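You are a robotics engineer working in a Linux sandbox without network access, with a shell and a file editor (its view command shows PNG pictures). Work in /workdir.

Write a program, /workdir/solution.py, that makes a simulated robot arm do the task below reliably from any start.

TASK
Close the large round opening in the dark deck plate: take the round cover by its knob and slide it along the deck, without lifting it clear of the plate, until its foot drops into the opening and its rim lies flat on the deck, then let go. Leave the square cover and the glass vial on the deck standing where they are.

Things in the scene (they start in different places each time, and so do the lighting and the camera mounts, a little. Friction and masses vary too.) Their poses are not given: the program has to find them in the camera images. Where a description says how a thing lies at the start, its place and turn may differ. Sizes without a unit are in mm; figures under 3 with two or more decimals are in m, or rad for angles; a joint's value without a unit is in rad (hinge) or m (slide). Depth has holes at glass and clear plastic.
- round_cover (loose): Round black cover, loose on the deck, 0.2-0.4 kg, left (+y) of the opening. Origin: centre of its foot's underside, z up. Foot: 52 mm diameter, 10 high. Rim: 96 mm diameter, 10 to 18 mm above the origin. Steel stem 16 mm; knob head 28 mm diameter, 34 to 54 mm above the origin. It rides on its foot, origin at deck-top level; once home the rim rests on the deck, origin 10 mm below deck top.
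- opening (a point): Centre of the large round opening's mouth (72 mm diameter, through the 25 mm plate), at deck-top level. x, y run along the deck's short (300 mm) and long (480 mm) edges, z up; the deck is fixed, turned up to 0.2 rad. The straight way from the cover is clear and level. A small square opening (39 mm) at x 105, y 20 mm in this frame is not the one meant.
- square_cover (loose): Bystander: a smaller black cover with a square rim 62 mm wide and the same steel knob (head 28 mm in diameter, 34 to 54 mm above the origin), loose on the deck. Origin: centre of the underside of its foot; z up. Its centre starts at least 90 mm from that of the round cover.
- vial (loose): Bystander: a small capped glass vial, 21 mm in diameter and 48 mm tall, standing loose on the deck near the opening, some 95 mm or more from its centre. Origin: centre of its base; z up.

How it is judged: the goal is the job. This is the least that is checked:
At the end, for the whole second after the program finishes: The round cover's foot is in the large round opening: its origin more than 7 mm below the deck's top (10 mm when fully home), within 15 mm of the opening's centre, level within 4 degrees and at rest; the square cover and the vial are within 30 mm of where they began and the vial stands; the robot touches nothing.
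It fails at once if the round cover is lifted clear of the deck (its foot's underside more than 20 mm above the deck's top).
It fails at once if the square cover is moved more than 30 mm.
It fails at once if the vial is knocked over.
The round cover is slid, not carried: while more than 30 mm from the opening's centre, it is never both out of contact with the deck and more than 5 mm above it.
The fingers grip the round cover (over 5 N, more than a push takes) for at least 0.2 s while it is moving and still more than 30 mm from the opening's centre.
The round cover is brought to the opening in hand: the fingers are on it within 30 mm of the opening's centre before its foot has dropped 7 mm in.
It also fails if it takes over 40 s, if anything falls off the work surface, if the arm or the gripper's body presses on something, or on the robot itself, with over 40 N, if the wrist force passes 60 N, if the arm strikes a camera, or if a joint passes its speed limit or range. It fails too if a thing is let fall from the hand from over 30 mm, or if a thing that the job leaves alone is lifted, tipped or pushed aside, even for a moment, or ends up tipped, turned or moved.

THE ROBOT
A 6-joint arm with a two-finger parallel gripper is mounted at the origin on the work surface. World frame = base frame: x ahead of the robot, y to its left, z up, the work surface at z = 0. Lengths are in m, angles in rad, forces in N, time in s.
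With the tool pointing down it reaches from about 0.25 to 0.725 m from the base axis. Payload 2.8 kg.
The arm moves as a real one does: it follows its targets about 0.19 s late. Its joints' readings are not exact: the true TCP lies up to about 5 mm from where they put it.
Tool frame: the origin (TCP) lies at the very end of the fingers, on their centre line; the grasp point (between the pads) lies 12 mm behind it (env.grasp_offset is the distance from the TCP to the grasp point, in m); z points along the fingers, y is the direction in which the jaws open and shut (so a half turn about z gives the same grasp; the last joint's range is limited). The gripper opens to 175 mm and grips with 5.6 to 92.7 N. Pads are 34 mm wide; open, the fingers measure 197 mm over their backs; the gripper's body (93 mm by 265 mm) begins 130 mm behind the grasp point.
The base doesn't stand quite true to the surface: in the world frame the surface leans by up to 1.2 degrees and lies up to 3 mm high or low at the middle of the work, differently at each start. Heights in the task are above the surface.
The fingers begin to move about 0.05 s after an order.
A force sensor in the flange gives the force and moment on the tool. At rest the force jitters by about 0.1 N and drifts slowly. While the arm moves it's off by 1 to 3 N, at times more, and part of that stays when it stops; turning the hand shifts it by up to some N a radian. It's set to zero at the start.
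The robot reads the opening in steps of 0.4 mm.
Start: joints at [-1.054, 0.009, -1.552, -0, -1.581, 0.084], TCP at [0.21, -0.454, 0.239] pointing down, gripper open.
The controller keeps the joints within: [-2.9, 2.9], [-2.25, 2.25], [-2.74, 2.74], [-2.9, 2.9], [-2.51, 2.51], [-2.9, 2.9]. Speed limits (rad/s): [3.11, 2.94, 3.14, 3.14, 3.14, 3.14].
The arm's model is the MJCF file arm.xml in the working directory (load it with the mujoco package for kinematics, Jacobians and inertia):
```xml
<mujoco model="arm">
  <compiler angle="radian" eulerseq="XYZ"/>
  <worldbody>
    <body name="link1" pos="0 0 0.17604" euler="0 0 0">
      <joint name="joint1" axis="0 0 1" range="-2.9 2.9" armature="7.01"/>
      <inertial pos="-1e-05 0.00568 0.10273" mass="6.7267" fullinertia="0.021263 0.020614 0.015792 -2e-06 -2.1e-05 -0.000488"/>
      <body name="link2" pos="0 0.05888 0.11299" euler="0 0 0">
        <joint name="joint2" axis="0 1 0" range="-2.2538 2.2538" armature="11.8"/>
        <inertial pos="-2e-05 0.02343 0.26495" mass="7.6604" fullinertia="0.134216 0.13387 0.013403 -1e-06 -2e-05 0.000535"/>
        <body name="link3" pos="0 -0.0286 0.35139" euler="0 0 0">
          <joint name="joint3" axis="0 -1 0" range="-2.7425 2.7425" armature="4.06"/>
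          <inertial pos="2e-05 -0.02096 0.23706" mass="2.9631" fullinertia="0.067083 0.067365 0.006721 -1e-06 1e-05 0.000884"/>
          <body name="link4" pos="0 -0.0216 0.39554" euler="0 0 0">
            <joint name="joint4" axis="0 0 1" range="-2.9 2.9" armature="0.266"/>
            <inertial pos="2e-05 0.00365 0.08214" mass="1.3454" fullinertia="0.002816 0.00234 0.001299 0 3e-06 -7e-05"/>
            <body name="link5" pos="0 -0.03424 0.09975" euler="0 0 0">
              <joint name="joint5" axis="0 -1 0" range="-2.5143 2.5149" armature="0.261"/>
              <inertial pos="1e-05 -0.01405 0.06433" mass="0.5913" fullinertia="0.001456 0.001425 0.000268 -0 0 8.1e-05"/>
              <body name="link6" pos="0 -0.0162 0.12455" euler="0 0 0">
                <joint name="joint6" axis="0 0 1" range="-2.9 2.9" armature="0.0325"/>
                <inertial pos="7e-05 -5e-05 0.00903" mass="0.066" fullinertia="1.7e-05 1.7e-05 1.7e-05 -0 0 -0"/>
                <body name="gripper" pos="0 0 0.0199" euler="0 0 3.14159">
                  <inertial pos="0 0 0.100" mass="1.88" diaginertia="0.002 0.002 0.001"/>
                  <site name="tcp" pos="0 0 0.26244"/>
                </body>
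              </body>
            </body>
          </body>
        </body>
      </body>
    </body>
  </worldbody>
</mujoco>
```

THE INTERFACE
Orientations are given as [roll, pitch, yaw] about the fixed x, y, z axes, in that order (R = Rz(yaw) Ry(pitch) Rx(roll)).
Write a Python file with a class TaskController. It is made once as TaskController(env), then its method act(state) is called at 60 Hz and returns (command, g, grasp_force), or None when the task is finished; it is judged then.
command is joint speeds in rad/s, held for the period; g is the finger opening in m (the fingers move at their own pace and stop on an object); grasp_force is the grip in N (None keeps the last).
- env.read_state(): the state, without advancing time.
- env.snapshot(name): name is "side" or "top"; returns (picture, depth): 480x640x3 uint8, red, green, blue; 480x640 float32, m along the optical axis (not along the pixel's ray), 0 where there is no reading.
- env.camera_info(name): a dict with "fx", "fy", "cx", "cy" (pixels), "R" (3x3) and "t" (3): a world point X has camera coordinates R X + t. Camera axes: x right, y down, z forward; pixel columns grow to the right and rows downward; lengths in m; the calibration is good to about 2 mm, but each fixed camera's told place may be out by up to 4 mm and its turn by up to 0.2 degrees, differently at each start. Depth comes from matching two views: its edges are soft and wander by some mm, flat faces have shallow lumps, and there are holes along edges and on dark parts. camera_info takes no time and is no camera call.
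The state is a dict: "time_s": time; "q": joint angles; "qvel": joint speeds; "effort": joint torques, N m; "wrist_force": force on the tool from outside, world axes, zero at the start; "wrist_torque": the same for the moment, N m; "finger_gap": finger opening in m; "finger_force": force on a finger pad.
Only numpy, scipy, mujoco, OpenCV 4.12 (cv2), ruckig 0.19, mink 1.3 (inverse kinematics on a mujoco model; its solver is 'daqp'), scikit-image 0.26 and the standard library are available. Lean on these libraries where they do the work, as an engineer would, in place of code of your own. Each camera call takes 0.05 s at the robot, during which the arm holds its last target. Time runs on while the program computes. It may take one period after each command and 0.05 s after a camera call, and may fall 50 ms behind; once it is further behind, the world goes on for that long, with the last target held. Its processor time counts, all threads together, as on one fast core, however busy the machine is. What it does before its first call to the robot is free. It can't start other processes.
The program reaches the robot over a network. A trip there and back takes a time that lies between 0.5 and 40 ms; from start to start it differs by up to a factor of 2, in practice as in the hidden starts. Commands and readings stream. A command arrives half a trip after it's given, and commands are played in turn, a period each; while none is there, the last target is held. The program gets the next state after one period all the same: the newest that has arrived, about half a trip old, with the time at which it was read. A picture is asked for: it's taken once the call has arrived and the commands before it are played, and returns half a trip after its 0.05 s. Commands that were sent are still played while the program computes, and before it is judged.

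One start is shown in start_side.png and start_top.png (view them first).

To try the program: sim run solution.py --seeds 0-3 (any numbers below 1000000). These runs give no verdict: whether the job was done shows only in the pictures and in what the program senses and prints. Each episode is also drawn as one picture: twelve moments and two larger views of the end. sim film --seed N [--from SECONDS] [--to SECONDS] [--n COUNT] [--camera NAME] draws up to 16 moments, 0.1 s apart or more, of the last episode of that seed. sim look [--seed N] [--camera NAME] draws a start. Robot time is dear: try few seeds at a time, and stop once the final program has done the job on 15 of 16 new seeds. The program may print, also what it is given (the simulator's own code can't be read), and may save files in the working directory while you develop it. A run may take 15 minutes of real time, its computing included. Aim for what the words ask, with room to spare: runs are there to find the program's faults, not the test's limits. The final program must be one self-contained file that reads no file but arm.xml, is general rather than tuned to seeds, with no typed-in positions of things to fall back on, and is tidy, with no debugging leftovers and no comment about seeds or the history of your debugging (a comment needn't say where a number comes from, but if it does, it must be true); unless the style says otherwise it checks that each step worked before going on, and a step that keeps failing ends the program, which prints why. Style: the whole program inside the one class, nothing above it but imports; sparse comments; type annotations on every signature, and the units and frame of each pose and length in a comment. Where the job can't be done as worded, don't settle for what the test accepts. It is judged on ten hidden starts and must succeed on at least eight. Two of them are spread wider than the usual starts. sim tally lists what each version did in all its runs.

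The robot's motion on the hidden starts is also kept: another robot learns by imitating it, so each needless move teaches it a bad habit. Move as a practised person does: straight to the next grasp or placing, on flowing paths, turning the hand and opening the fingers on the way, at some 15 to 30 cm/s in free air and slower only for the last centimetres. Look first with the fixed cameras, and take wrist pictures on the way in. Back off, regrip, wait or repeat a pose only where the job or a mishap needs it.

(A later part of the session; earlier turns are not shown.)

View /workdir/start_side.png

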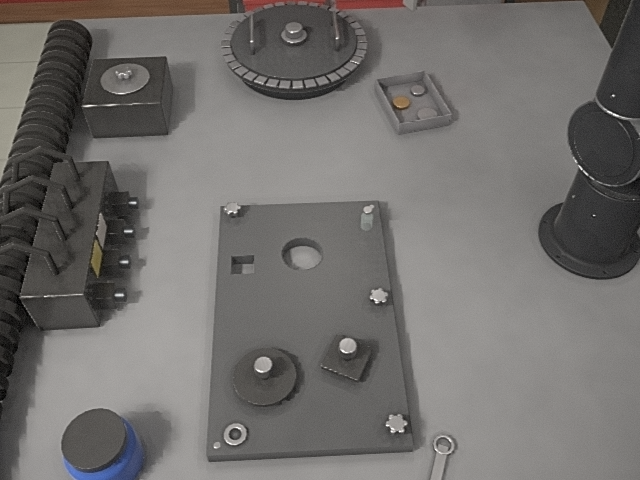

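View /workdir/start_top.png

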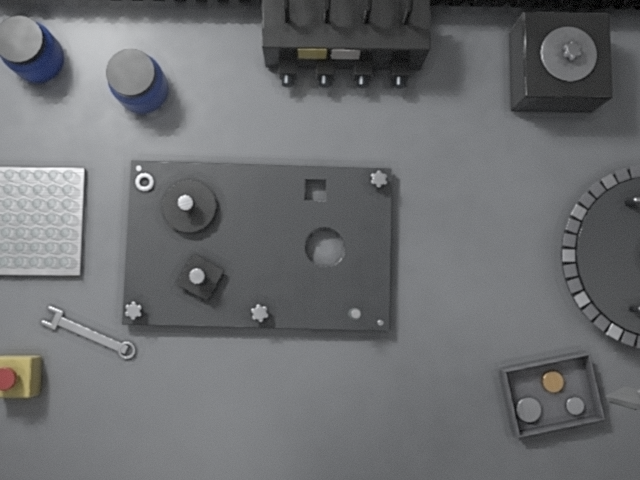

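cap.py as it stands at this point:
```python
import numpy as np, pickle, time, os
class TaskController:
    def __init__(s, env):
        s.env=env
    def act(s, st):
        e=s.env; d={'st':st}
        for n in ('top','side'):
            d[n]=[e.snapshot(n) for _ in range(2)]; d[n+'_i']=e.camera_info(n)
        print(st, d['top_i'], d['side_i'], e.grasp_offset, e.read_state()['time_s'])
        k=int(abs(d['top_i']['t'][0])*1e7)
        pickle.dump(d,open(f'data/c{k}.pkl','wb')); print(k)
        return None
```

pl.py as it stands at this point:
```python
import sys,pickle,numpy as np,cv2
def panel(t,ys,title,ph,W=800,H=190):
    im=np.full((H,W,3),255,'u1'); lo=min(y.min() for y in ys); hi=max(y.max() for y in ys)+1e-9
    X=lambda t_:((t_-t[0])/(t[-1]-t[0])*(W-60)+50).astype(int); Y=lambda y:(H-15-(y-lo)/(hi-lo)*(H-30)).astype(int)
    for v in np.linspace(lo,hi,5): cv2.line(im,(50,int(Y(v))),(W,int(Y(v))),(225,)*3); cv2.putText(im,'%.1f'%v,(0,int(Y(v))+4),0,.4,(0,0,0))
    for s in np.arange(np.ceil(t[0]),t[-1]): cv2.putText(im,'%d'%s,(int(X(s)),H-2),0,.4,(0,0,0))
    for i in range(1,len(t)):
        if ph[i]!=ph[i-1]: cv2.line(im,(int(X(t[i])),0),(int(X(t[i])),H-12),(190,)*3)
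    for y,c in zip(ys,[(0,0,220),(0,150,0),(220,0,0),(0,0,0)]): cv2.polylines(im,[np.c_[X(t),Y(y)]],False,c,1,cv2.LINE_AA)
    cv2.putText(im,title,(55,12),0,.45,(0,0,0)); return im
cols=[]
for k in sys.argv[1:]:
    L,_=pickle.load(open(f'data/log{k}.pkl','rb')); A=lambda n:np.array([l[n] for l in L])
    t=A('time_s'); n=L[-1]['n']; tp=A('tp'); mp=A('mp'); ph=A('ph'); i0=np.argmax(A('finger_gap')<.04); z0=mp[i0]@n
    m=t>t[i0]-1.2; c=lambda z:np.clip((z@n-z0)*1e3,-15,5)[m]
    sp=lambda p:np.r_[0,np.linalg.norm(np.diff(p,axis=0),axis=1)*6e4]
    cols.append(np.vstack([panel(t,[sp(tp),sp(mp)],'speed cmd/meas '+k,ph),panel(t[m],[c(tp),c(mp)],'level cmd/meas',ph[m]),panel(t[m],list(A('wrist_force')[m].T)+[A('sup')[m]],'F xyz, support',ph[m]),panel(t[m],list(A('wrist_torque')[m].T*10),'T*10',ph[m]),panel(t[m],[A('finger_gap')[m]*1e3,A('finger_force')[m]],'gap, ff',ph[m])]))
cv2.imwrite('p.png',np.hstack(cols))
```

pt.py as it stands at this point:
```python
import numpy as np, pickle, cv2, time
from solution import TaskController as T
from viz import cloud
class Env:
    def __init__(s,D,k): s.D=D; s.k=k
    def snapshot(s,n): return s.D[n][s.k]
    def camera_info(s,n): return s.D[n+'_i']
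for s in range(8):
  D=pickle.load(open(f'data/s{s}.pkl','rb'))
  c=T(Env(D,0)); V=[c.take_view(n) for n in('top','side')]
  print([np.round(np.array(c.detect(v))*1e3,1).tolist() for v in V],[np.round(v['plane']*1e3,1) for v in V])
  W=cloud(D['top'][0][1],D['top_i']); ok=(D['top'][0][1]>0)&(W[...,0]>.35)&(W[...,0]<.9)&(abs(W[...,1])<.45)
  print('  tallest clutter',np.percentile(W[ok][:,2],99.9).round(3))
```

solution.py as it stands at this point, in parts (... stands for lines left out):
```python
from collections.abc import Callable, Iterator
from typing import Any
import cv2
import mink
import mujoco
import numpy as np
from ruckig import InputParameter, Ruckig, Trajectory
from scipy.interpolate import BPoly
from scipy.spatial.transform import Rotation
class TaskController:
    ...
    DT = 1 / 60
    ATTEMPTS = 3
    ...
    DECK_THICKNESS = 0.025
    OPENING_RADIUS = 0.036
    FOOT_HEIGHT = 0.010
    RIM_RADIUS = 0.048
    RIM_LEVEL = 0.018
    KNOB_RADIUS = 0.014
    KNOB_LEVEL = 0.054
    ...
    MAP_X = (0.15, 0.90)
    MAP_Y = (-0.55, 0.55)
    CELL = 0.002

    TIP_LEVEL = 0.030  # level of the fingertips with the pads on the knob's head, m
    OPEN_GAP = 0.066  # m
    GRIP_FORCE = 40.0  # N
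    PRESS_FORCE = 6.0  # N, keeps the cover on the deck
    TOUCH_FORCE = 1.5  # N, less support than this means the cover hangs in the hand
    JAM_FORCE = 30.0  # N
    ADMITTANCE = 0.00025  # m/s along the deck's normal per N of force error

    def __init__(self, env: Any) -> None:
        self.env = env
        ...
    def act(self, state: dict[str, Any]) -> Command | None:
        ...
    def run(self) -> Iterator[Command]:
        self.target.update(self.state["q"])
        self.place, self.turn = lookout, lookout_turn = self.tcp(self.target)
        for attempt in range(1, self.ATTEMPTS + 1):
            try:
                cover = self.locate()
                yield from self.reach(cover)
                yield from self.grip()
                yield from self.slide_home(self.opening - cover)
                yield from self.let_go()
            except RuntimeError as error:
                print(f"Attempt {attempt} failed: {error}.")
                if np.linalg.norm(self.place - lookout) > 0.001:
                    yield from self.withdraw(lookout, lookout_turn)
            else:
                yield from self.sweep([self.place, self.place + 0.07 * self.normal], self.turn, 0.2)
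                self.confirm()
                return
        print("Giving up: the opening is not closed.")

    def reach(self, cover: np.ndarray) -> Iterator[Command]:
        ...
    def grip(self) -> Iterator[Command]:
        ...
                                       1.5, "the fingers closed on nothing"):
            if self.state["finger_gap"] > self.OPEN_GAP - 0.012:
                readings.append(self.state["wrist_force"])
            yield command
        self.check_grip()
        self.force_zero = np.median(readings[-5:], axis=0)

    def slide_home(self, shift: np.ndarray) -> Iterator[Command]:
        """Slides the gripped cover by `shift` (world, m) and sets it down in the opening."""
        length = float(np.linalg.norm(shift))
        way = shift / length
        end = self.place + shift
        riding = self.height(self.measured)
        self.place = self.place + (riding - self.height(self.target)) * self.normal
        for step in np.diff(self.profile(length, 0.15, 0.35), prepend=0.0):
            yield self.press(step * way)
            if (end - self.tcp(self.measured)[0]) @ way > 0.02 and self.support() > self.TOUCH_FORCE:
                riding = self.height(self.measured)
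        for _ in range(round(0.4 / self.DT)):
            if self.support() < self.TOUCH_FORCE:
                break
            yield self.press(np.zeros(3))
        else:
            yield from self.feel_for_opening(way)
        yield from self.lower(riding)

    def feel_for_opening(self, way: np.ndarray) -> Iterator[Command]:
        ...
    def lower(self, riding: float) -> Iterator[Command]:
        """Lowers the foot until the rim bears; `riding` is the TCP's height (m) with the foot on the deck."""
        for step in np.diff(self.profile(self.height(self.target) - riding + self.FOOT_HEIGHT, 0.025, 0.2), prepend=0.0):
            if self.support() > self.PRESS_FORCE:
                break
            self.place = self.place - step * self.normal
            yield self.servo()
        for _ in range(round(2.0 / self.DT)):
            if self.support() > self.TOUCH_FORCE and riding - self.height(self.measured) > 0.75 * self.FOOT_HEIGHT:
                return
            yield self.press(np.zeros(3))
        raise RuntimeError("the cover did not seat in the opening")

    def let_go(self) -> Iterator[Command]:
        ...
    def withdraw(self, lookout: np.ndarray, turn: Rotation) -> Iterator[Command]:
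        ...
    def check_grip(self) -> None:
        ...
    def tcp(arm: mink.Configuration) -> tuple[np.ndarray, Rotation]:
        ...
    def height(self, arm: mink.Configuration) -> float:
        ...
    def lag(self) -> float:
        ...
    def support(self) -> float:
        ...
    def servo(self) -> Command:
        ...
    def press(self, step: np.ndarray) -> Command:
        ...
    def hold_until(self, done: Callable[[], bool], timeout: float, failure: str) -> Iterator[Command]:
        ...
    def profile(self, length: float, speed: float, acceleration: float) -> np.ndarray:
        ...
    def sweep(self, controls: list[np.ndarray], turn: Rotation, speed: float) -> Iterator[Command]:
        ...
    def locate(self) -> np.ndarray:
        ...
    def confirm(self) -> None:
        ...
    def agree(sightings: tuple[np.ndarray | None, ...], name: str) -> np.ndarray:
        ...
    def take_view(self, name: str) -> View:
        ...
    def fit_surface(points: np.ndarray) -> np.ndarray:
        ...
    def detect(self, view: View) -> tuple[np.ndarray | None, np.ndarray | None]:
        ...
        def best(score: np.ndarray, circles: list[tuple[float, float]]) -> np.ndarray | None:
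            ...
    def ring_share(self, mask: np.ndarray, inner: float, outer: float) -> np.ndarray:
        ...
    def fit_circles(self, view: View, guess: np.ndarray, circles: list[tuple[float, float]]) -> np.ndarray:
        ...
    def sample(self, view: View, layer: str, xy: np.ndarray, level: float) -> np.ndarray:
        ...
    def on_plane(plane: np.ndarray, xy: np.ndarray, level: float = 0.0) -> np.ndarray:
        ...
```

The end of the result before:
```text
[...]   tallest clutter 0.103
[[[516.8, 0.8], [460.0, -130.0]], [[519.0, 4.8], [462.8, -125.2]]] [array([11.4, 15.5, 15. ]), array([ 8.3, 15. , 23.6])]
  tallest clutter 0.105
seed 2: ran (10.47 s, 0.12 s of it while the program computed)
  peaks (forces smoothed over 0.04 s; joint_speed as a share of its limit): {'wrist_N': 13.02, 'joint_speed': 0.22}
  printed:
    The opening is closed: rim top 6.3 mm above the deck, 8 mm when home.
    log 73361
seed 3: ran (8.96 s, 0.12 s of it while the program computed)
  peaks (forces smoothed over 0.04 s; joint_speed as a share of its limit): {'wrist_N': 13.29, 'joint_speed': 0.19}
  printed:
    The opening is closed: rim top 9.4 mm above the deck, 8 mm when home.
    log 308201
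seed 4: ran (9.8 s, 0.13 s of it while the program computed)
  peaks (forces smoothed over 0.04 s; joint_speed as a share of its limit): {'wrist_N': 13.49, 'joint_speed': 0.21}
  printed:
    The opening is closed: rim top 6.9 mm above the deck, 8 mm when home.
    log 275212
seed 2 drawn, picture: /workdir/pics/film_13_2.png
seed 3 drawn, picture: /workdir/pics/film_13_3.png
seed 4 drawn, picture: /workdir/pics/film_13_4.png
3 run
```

```bash
cd /workdir; python pl.py 73361 308201 275212
```

View /workdir/p.png

View /workdir/pics/film_13_2.png

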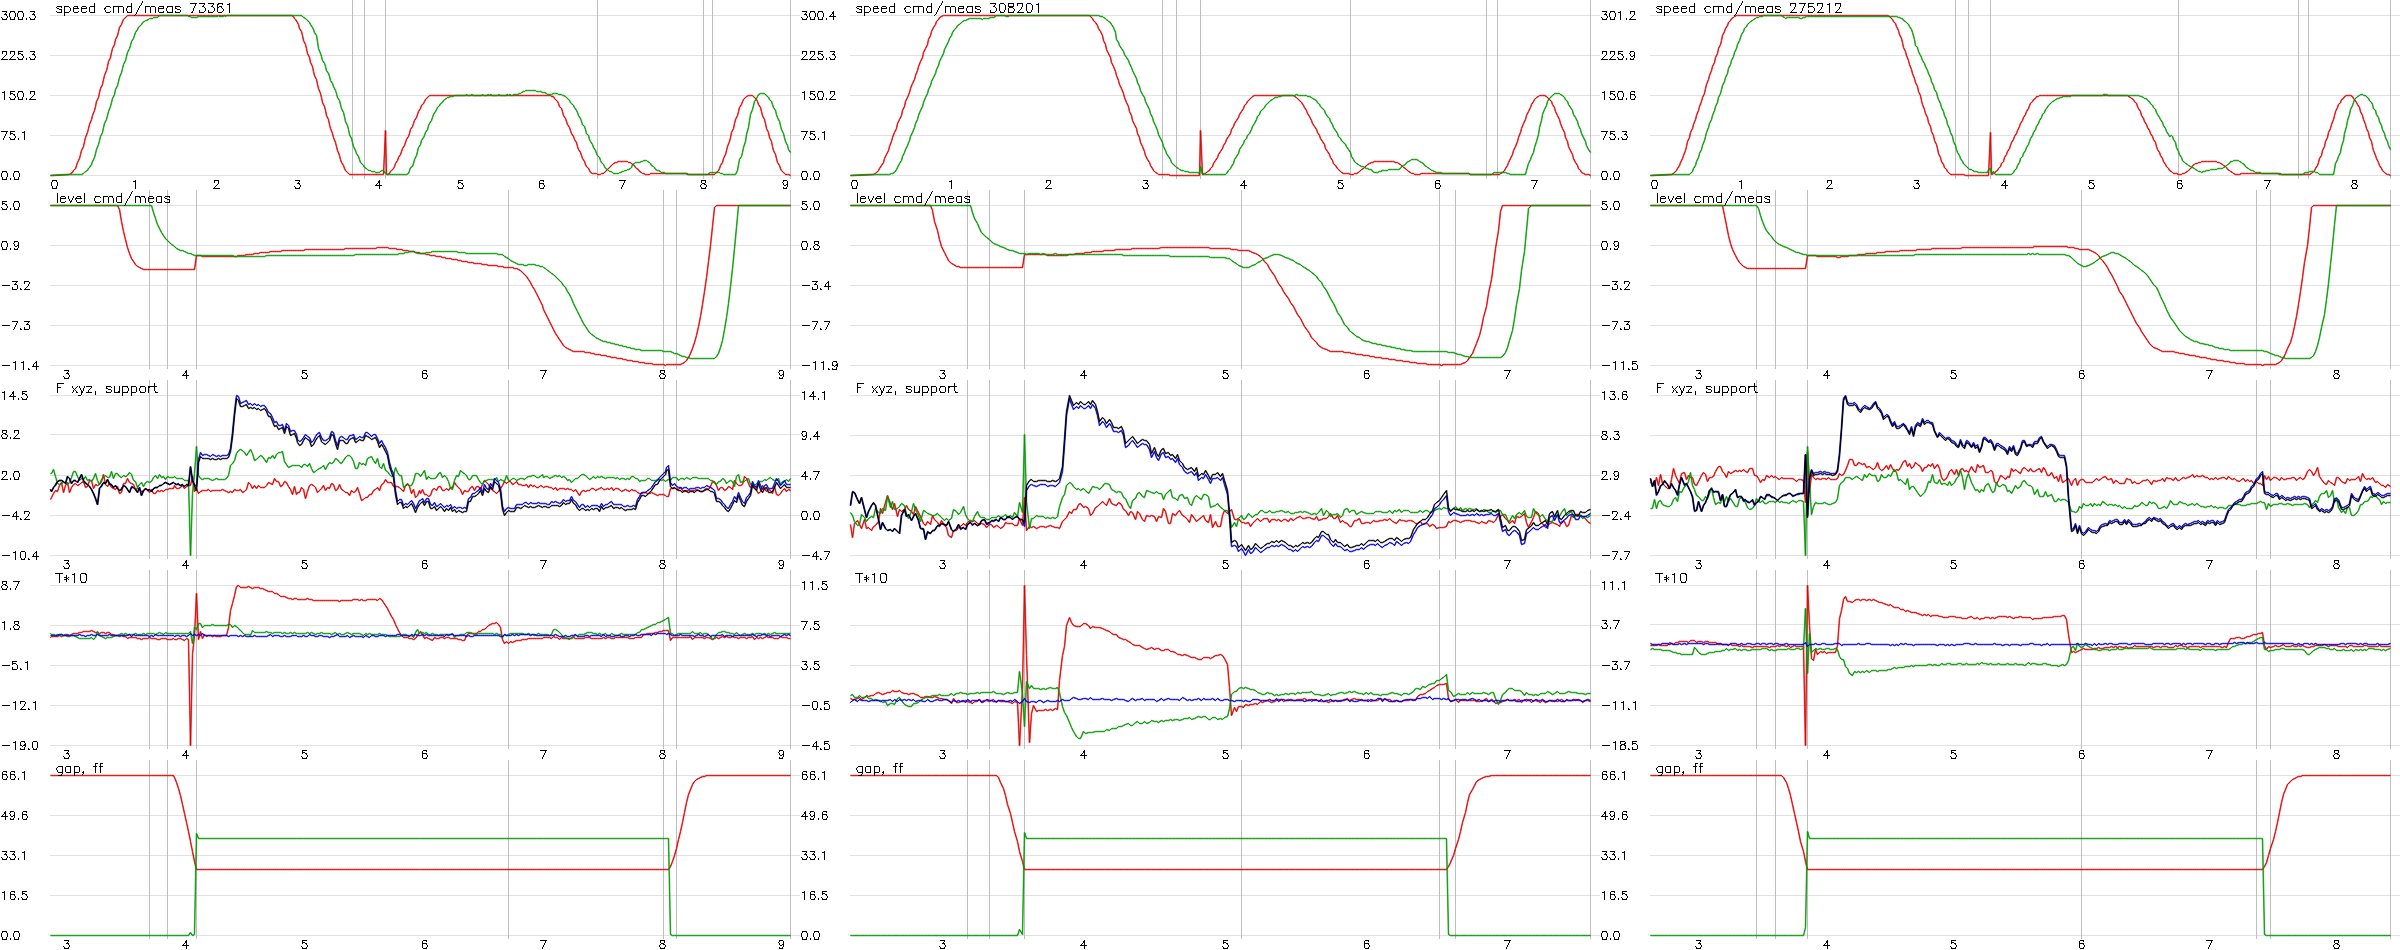

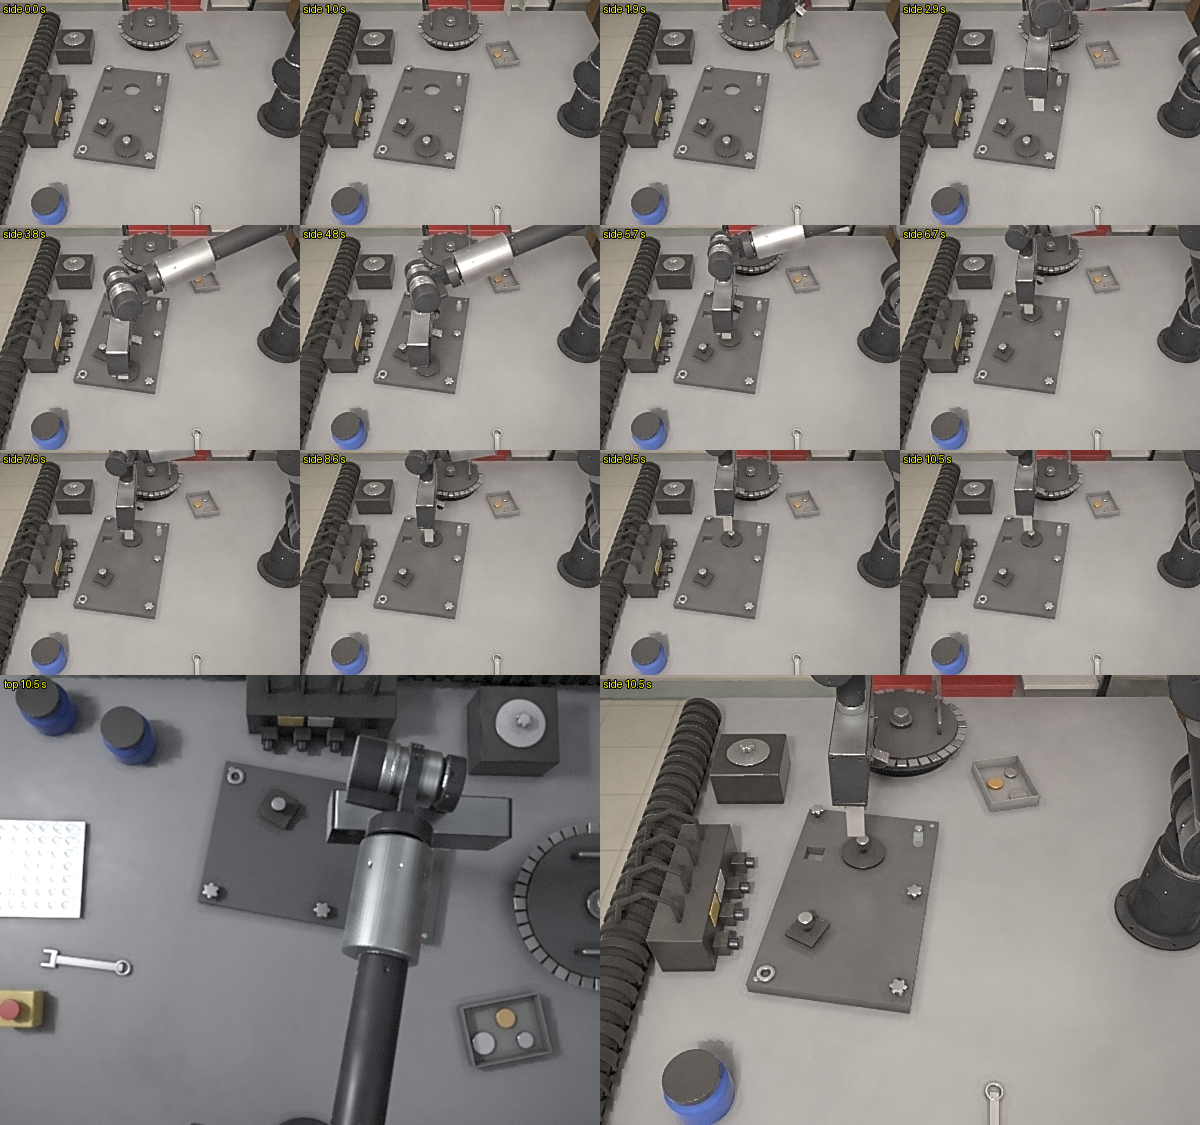

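```bash
cd /workdir; python - <<'E'
s=open('solution.py').read()
s=s.replace("PRESS_FORCE = 6.0  # N, keeps the cover on the deck","PRESS_FORCE = 13.0  # N, keeps the cover on the deck")
s=s.replace('''        self.place = self.place + (riding - self.height(self.target)) * self.normal
        for step in np.diff(self.profile(length, 0.15, 0.35), prepend=0.0):
            yield self.press(step * way)
''','''        preload = riding - self.height(self.target)  # the arm stops just above its target; ease that off
        for step in np.diff(self.profile(length, 0.15, 0.35), prepend=0.0):
            yield self.press(step * way + 0.1 * preload * self.normal)
            preload *= 0.9
''')
s=s.replace('''        for step in np.diff(self.profile(self.height(self.target) - riding + self.FOOT_HEIGHT, 0.025, 0.2), prepend=0.0):
''','''        descent = self.height(self.target) - riding + self.FOOT_HEIGHT + 0.001
        for step in np.diff(self.profile(descent, 0.025, 0.2), prepend=0.0):
''')
open('solution.py','w').write(s)
E
cat > ev.py <<'E'
import sys,pickle,numpy as np,cv2
from solution import TaskController as T
c=T(None); tiles=[]
for k in sys.argv[1:]:
    L,V=pickle.load(open(f'data/log{k}.pkl','rb')); A=lambda n:np.array([l[n] for l in L])
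    a,b=V[1],V[-1]; cov,op=c.detect(a)
    if op is None: print(k,'side saw no opening'); op=c.detect(V[0])[1]
    b=dict(b,plane=a['plane']); e=c.fit_circles(b,op,[(.014,.044),(.048,.008)])-op
    ph=A('ph'); mp=A('mp'); n=L[-1]['n']; sl=np.flatnonzero(np.char.startswith(ph,'slide_home')); end=mp[sl[-1]]
    d=np.linalg.norm((mp-end)[:,:2],axis=1); s=[i for i in sl[20:] if d[i]>.015]; sup=A('sup')[s]; h=(mp[s]-mp[sl[0]])@n
    print(k,'len %.0f'%(d[sl[0]]*1e3),'off',np.round(e*1e3,1),'support %.1f..%.1f'%(sup.min(),sup.max()),'h %.1f..%.1f'%(h.min()*1e3,h.max()*1e3),'drop %.1f'%((end-mp[sl[0]])@n*1e3),'q6 max %.2f'%abs(A('q')[:,5]).max(),'found',[[x is not None for x in c.detect(v)] for v in V[:2]])
    g=np.dstack(np.meshgrid(np.arange(-.17,.42,.0015),np.arange(-.2,.2,.0015))[::-1])+op
    i0,i1=(np.expm1(c.sample(v,'grey',g,.03)) for v in(a,b)); tiles.append(np.clip(np.dstack([i0,i0,i1])*1.3,0,255).astype('u1'))
while len(tiles)%4: tiles.append(tiles[0]*0)
cv2.imwrite('e.png',np.vstack([np.hstack(tiles[i:i+4]) for i in range(0,len(tiles),4)]))
E
cat solution.py wrap.txt > dev.py; sim run dev.py --seeds 2
cat dev.py - > inj.py <<'E'
_B2=TaskController
class TaskController(_B2):
    def locate(self):
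        first=self.opening is None
        c=_B2.locate(self); k=int(abs(self.env.camera_info('top')['t'][0])*1e7)
        w=self.opening-c; w/=np.linalg.norm(w); a=np.cross(self.normal,w)
        if first:
            if k==255867: self.opening=self.opening+0.015*a
            if k==69568: self.opening=self.opening+0.015*w
            if k==246672: c=c+0.04*self.normal
        return c
E
sim run inj.py --seeds 5-7; python pl.py 73361 255867 69568; python ev.py 73361 255867 69568 246672
```

View /workdir/p.png

```text
seed 2: ran (10.1 s, 0.12 s of it while the program computed)
  peaks (forces smoothed over 0.04 s; joint_speed as a share of its limit): {'wrist_N': 19.15, 'joint_speed': 0.22}
  printed:
    The opening is closed: rim top 8.2 mm above the deck, 8 mm when home.
    log 73361
seed 2 drawn, picture: /workdir/pics/film_14_2.png
1 run
seed 5: ran (12.04 s, 0.12 s of it while the program computed)
  peaks (forces smoothed over 0.04 s; joint_speed as a share of its limit): {'wrist_N': 18.26, 'joint_speed': 0.24}
  printed:
    The foot has not dropped; feeling for the opening.
    The opening is closed: rim top 7.6 mm above the deck, 8 mm when home.
    log 255867
seed 6: ran (9.18 s, 0.12 s of it while the program computed)
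  peaks (forces smoothed over 0.04 s; joint_speed as a share of its limit): {'wrist_N': 18.09, 'joint_speed': 0.22}
  printed:
    The opening is closed: rim top 8.7 mm above the deck, 8 mm when home.
    log 69568
seed 7: ran (16.33 s, 0.24 s of it while the program computed)
  peaks (forces smoothed over 0.04 s; joint_speed as a share of its limit): {'wrist_N': 18.48, 'joint_speed': 0.22}
  printed:
    Attempt 1 failed: the fingers closed on nothing.
    The opening is closed: rim top 9.3 mm above the deck, 8 mm when home.
    log 246672
seed 5 drawn, picture: /workdir/pics/film_17_5.png
seed 6 drawn, picture: /workdir/pics/film_17_6.png
seed 7 drawn, picture: /workdir/pics/film_17_7.png
3 run
73361 len 303 off [1.5 4.7] support -1.2..20.2 h -0.1..0.2 drop -9.8 q6 max 0.32 found [[True, True], [True, True]]
255867 len 260 off [ 7.  -1.3] support 11.3..17.9 h -0.1..0.4 drop -9.4 q6 max 0.72 found [[True, True], [True, True]]
69568 len 184 off [-3.8 -9. ] support -2.2..17.5 h -0.8..0.1 drop -9.7 q6 max 0.84 found [[True, True], [True, True]]
246672 len 142 off [2.2 2.2] support 11.7..18.9 h -0.1..-0.0 drop -10.0 q6 max 0.52 found [[True, True], [True, True]]
```

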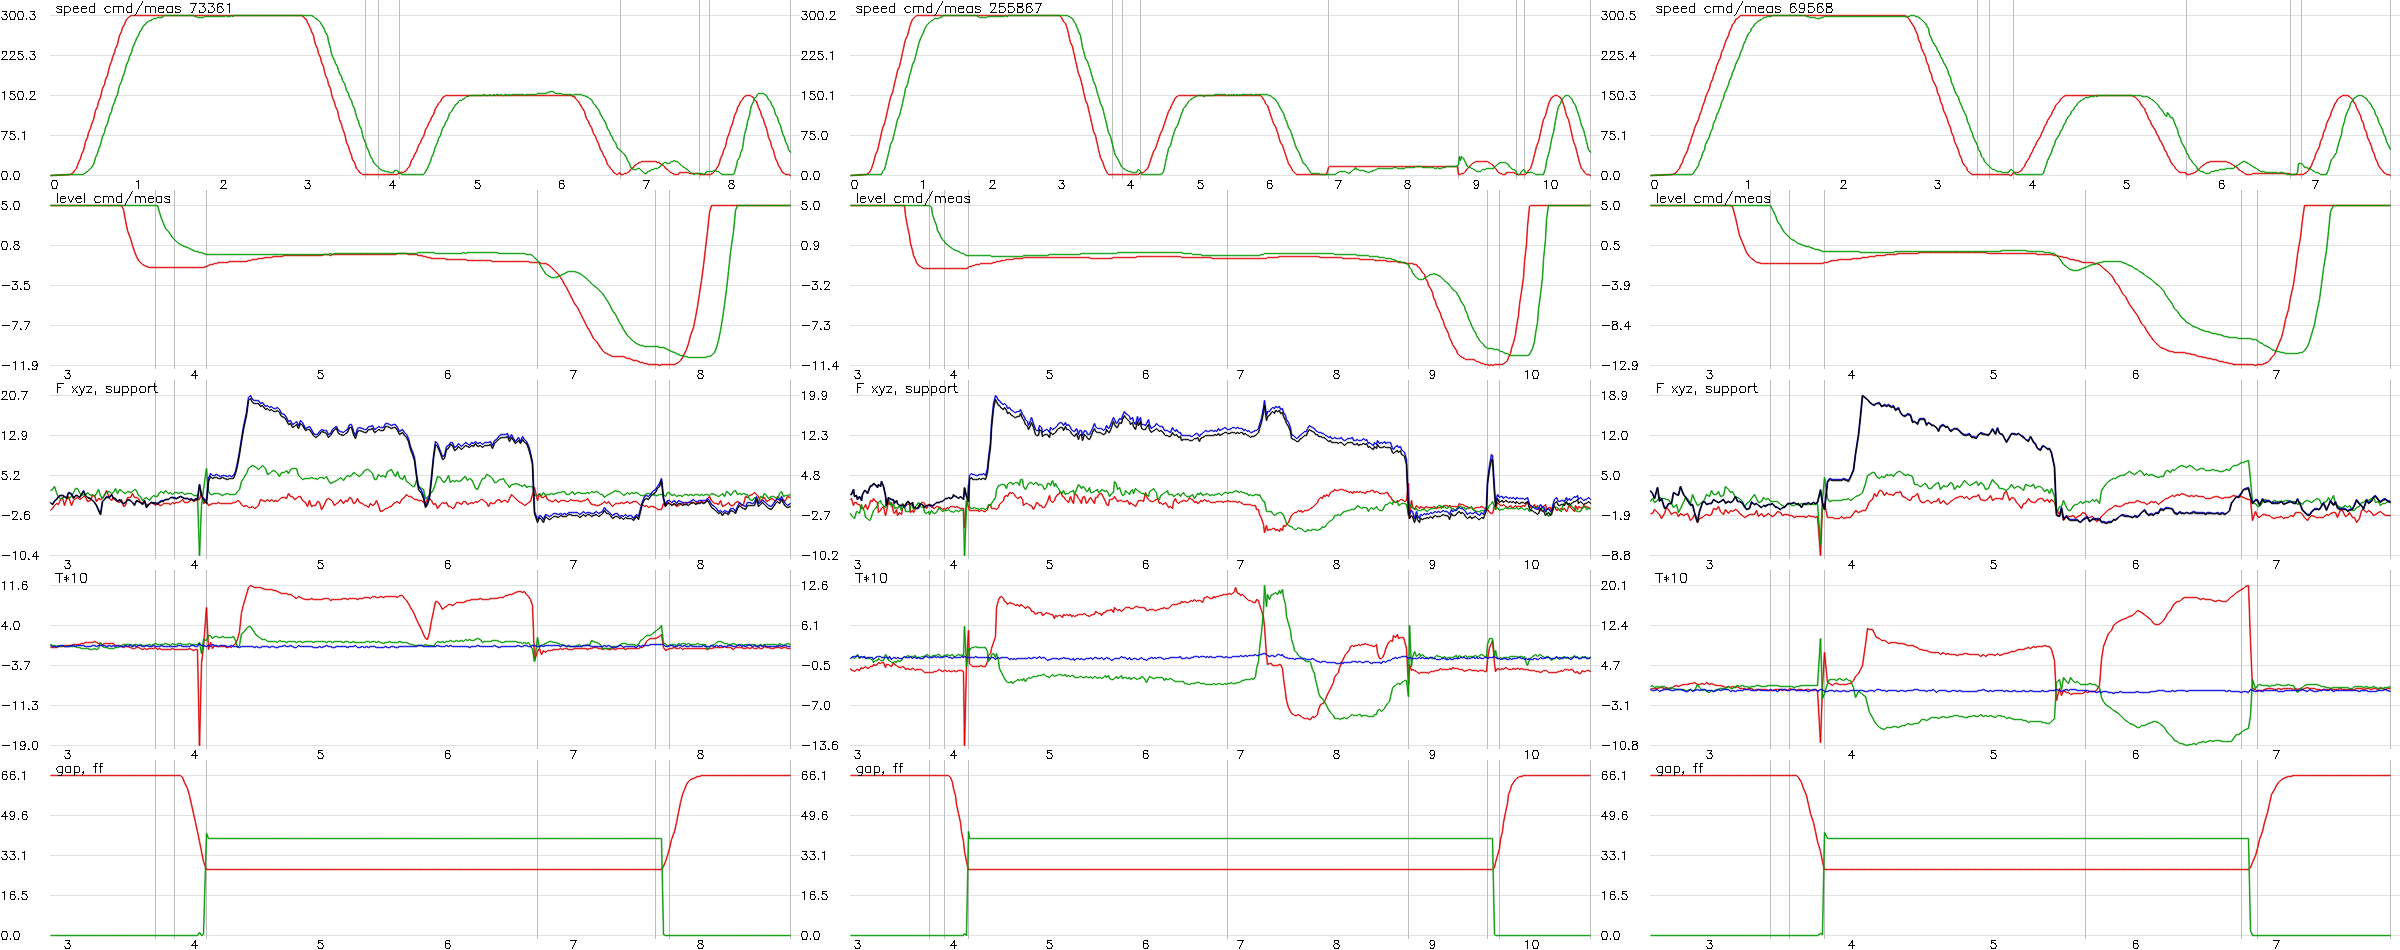

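```bash
cd /workdir; sed -i 's/PRESS_FORCE = 13.0/PRESS_FORCE = 15.0/' solution.py; sim run solution.py --seeds 100-107; sim film --seed 100 --n 2 --camera side
```

```text
seed 100: ran (8.46 s, 0.13 s of it while the program computed)
  peaks (forces smoothed over 0.04 s; joint_speed as a share of its limit): {'wrist_N': 19.99, 'joint_speed': 0.2}
  printed:
    The opening is closed: rim top 7.9 mm above the deck, 8 mm when home.
seed 101: ran (9.34 s, 0.13 s of it while the program computed)
  peaks (forces smoothed over 0.04 s; joint_speed as a share of its limit): {'wrist_N': 19.2, 'joint_speed': 0.22}
  printed:
    The opening is closed: rim top 8.4 mm above the deck, 8 mm when home.
seed 102: ran (9.1 s, 0.13 s of it while the program computed)
  peaks (forces smoothed over 0.04 s; joint_speed as a share of its limit): {'wrist_N': 18.14, 'joint_speed': 0.28}
  printed:
    The opening is closed: rim top 7.1 mm above the deck, 8 mm when home.
seed 103: ran (8.58 s, 0.13 s of it while the program computed)
  peaks (forces smoothed over 0.04 s; joint_speed as a share of its limit): {'wrist_N': 19.12, 'joint_speed': 0.23}
  printed:
    The opening is closed: rim top 10.1 mm above the deck, 8 mm when home.
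seed 104: ran (9.36 s, 0.13 s of it while the program computed)
  peaks (forces smoothed over 0.04 s; joint_speed as a share of its limit): {'wrist_N': 19.06, 'joint_speed': 0.21}
  printed:
    The opening is closed: rim top 10.6 mm above the deck, 8 mm when home.
seed 105: ran (9.83 s, 0.12 s of it while the program computed)
  peaks (forces smoothed over 0.04 s; joint_speed as a share of its limit): {'wrist_N': 20.6, 'joint_speed': 0.25}
  printed:
    The opening is closed: rim top 7.8 mm above the deck, 8 mm when home.
seed 106: ran (10.06 s, 0.12 s of it while the program computed)
  peaks (forces smoothed over 0.04 s; joint_speed as a share of its limit): {'wrist_N': 21.39, 'joint_speed': 0.24}
  printed:
    The opening is closed: rim top 10.8 mm above the deck, 8 mm when home.
seed 107: ran (9.81 s, 0.11 s of it while the program computed)
  peaks (forces smoothed over 0.04 s; joint_speed as a share of its limit): {'wrist_N': 23.43, 'joint_speed': 0.25}
  printed:
    The opening is closed: rim top 10.5 mm above the deck, 8 mm when home.
seed 100 drawn, picture: /workdir/pics/film_25_100.png
seed 101 drawn, picture: /workdir/pics/film_25_101.png
seed 102 drawn, picture: /workdir/pics/film_25_102.png
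seed 103 drawn, picture: /workdir/pics/film_25_103.png
seed 104 drawn, picture: /workdir/pics/film_25_104.png
seed 105 drawn, picture: /workdir/pics/film_25_105.png
seed 106 drawn, picture: /workdir/pics/film_25_106.png
seed 107 drawn, picture: /workdir/pics/film_25_107.png
8 run
picture: /workdir/pics/part_0_100.png
```

```bash
cd /workdir; sim run solution.py --seeds 108-115 | grep -v drawn
cat > mo.py <<'E'
import cv2,glob,numpy as np
T=[]
for s in range(100,116):
    im=cv2.imread(sorted(glob.glob(f'pics/film_*_{s}.png'))[-1])
    a=im[0:225,0:300]; b=im[450:675,900:1200]; sl=np.s_[45:215,60:230]
    d=cv2.absdiff(a,b)*3
    t=cv2.resize(np.hstack([a[sl],b[sl],d[sl]]),None,fx=1.75,fy=1.75,interpolation=cv2.INTER_CUBIC); cv2.putText(t,str(s),(5,20),0,.7,(0,255,255),2); T.append(t)
for j in(0,1): cv2.imwrite(f'm{j}.png',np.vstack([np.hstack(T[i:i+2]) for i in range(8*j,8*j+8,2)]))
E
python mo.py
```

View /workdir/m0.png

View /workdir/m1.png

```text
seed 108: ran (8.22 s, 0.13 s of it while the program computed)
  peaks (forces smoothed over 0.04 s; joint_speed as a share of its limit): {'wrist_N': 19.75, 'joint_speed': 0.19}
  printed:
    The opening is closed: rim top 8.7 mm above the deck, 8 mm when home.
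seed 109: ran (7.81 s, 0.12 s of it while the program computed)
  peaks (forces smoothed over 0.04 s; joint_speed as a share of its limit): {'wrist_N': 19.16, 'joint_speed': 0.23}
  printed:
    The opening is closed: rim top 9.4 mm above the deck, 8 mm when home.
seed 110: ran (9.56 s, 0.13 s of it while the program computed)
  peaks (forces smoothed over 0.04 s; joint_speed as a share of its limit): {'wrist_N': 18.01, 'joint_speed': 0.27}
  printed:
    The opening is closed: rim top 8.0 mm above the deck, 8 mm when home.
seed 111: ran (7.9 s, 0.12 s of it while the program computed)
  peaks (forces smoothed over 0.04 s; joint_speed as a share of its limit): {'wrist_N': 16.31, 'joint_speed': 0.23}
  printed:
    The opening is closed: rim top 8.4 mm above the deck, 8 mm when home.
seed 112: ran (9.73 s, 0.12 s of it while the program computed)
  peaks (forces smoothed over 0.04 s; joint_speed as a share of its limit): {'wrist_N': 18.64, 'joint_speed': 0.25}
  printed:
    The opening is closed: rim top 7.1 mm above the deck, 8 mm when home.
seed 113: ran (9.84 s, 0.13 s of it while the program computed)
  peaks (forces smoothed over 0.04 s; joint_speed as a share of its limit): {'wrist_N': 19.44, 'joint_speed': 0.22}
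  printed:
    The opening is closed: rim top 7.8 mm above the deck, 8 mm when home.
seed 114: ran (8.43 s, 0.13 s of it while the program computed)
  peaks (forces smoothed over 0.04 s; joint_speed as a share of its limit): {'wrist_N': 18.47, 'joint_speed': 0.22}
  printed:
    The opening is closed: rim top 9.3 mm above the deck, 8 mm when home.
seed 115: ran (9.47 s, 0.12 s of it while the program computed)
  peaks (forces smoothed over 0.04 s; joint_speed as a share of its limit): {'wrist_N': 20.55, 'joint_speed': 0.26}
  printed:
    The opening is closed: rim top 6.8 mm above the deck, 8 mm when home.
8 run
```

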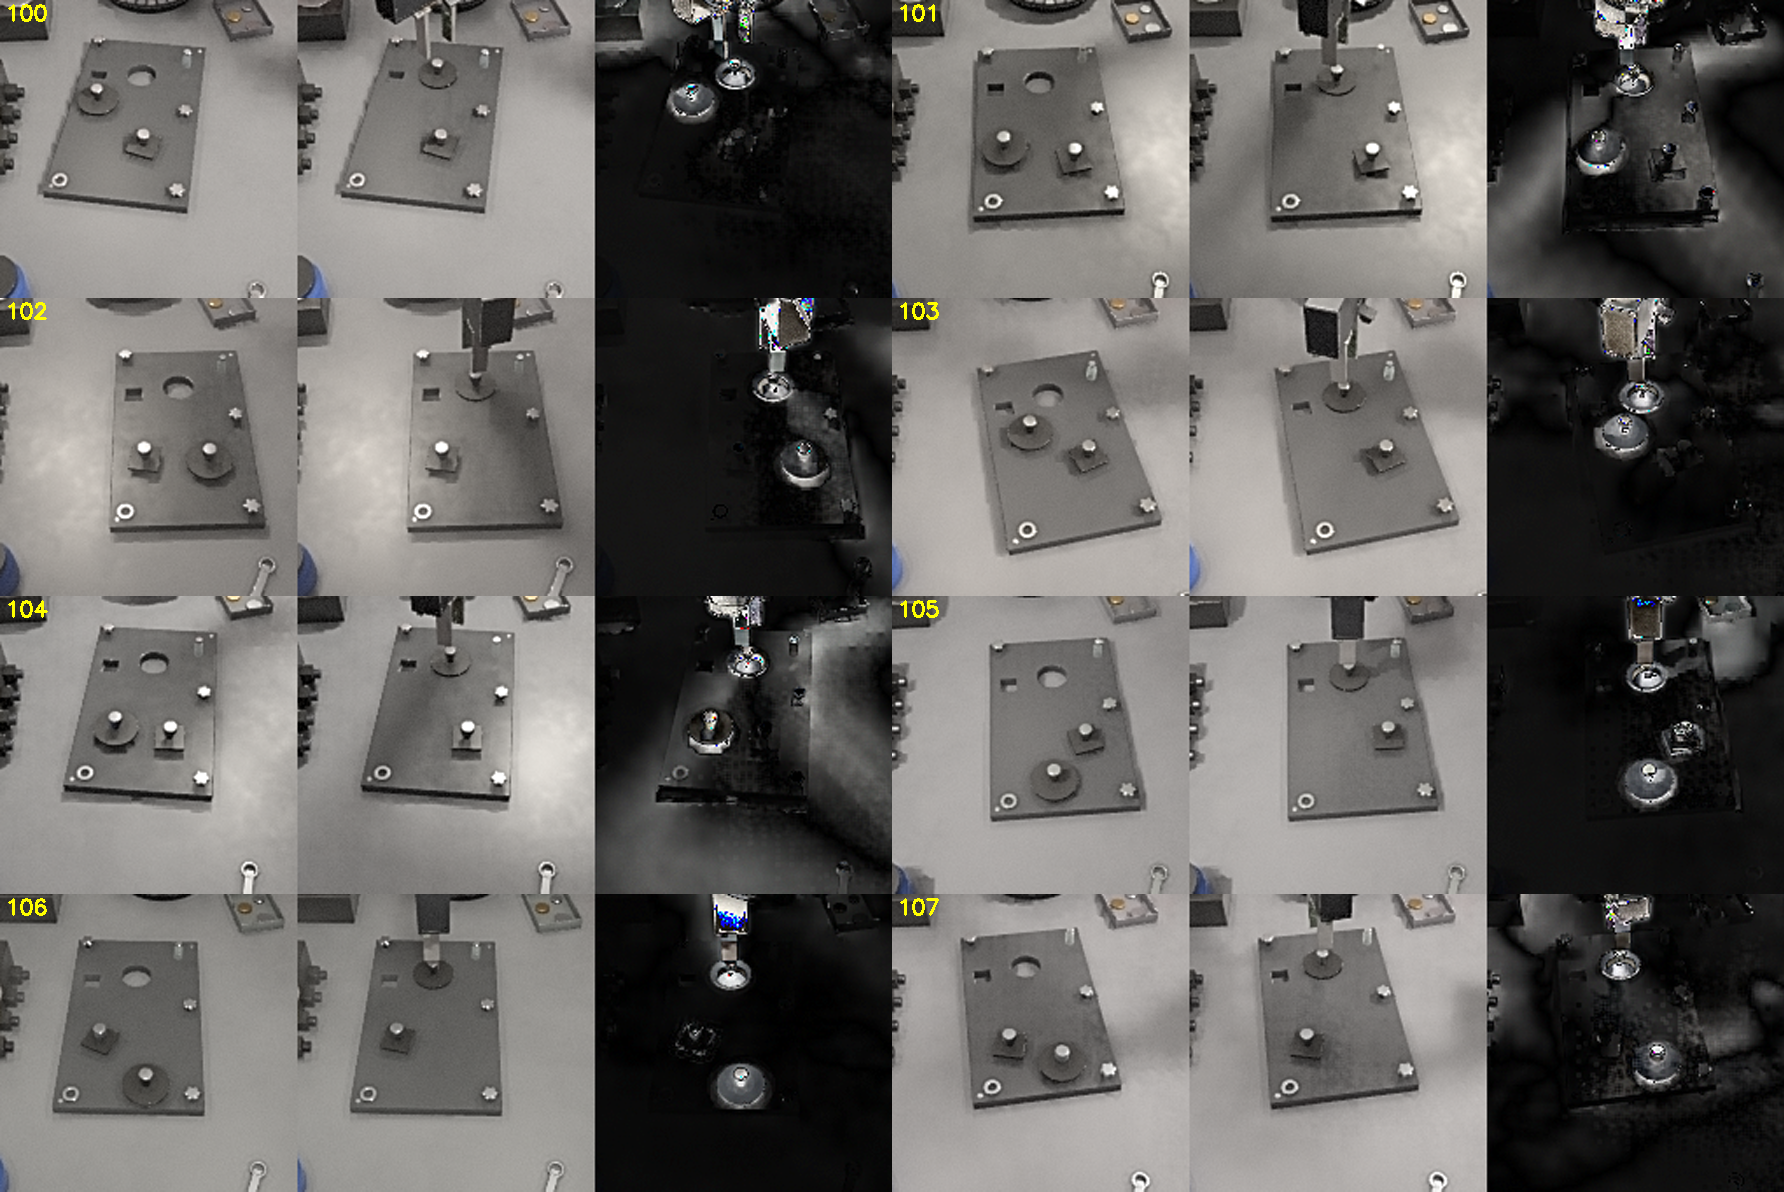

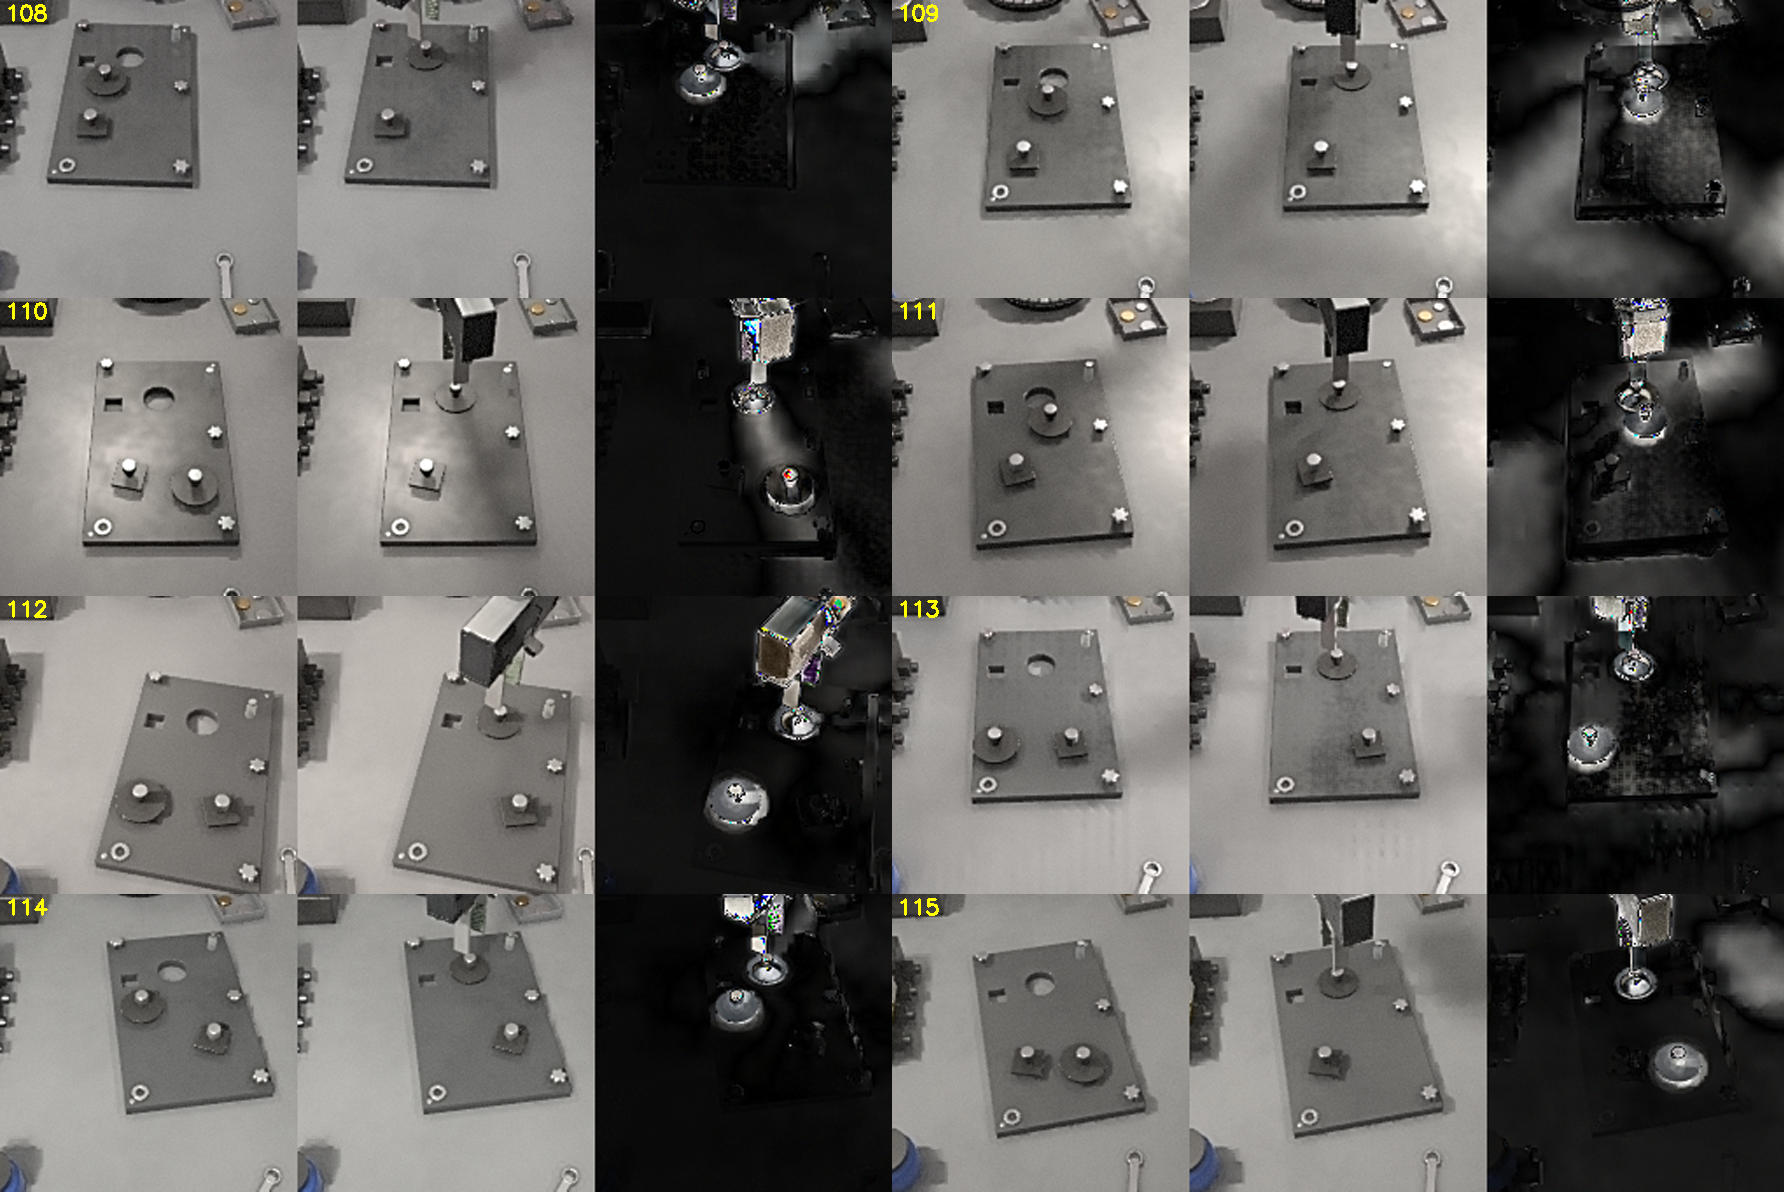

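```bash
cd /workdir; sed -i "s/        print(st,.*//" cap.py; for s in 105 106 108 109 111 115; do k=$(sim run cap.py --seeds $s | grep -E '^ +[0-9]+$' | tr -d ' '); mv data/c$k.pkl data/s$s.pkl; done
cat > pt.py <<'E'
import numpy as np, pickle, cv2
from solution import TaskController as T
class Env:
    def __init__(s,D,k): s.D=D; s.k=k
    def snapshot(s,n): return s.D[n][s.k]
    def camera_info(s,n): return s.D[n+'_i']
tiles=[]
for s in (105,106,108,109,111,115):
  D=pickle.load(open(f'data/s{s}.pkl','rb'))
  c=T(Env(D,0)); V=[c.take_view(n) for n in('top','side')]; R=[c.detect(v) for v in V]
  grid=np.dstack(np.meshgrid(np.arange(*c.MAP_X,c.CELL),np.arange(*c.MAP_Y,c.CELL)))
  sc=[]
  for v in V:
    a=c.sample(v,'levels',grid,0.); o=c.ring_share(a<-.008,0,.036)*c.ring_share(a>-.008,.036,.048); sc.append(o[np.linalg.norm(grid-R[0][1],axis=-1)<.02].max().round(2))
  v=V[0]; cov,op=R[0]
  q=c.ring_share(abs(c.sample(v,'levels',grid,.054)-.054)<.02,0,.014)*c.ring_share(abs(c.sample(v,'levels',grid,.018)-.018)<.009,.02,.031)*(np.linalg.norm(grid-cov,axis=-1)>.07)*(np.linalg.norm(grid-(cov+op)/2,axis=-1)<.25)
  sq=c.fit_circles(v,grid.reshape(-1,2)[q.argmax()],[(.014,.054)]); P=np.linspace(cov,op,200)
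  print(s,[None if r[1] is None else np.round((r[1]-r[0])*1e3,1) for r in R],sc,'sq score',q.max().round(2),'start',np.linalg.norm(sq-cov).round(3),'line',np.linalg.norm(P-sq,axis=1).min().round(3))
  g=np.dstack(np.meshgrid(np.arange(-.08,.38,.001),np.arange(-.17,.17,.001))[::-1])+op
  im=cv2.cvtColor(np.clip(np.expm1(c.sample(v,'grey',g,.018))*1.7,0,255).astype('u1'),cv2.COLOR_GRAY2BGR)
  m=cv2.medianBlur((c.sample(v,'levels',g,.018)>.009).astype('u1'),5); cv2.drawContours(im,cv2.findContours(m,0,1)[0],-1,(0,0,255))
  cv2.circle(im,(80,170),36,(0,255,0)); tiles.append(im)
cv2.imwrite('z.png',np.vstack([np.hstack(tiles[:3]),np.hstack(tiles[3:])]))
E
python pt.py
```

View /workdir/z.png

```text
105 [array([ -17.8, -297.5]), array([ -18., -297.])] [np.float32(0.84), np.float32(0.81)] sq score 0.86 start 0.12 line 0.068
106 [array([  28.5, -312.8]), array([  28.8, -312.8])] [np.float32(0.88), np.float32(0.89)] sq score 0.81 start 0.148 line 0.087
108 [array([-55. , -93.5]), array([-56., -94.])] [np.float32(0.82), np.float32(0.9)] sq score 0.83 start 0.135 line 0.135
109 [array([-22.3, -86. ]), None] [np.float32(0.86), np.float32(0.56)] sq score 0.79 start 0.171 line 0.171
111 [array([ 21., -81.]), None] [np.float32(0.76), np.float32(0.59)] sq score 0.82 start 0.151 line 0.151
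115 [array([  76.5, -237.8]), array([  76.5, -235.5])] [np.float32(0.82), np.float32(0.85)] sq score 0.76 start 0.113 line 0.104
```

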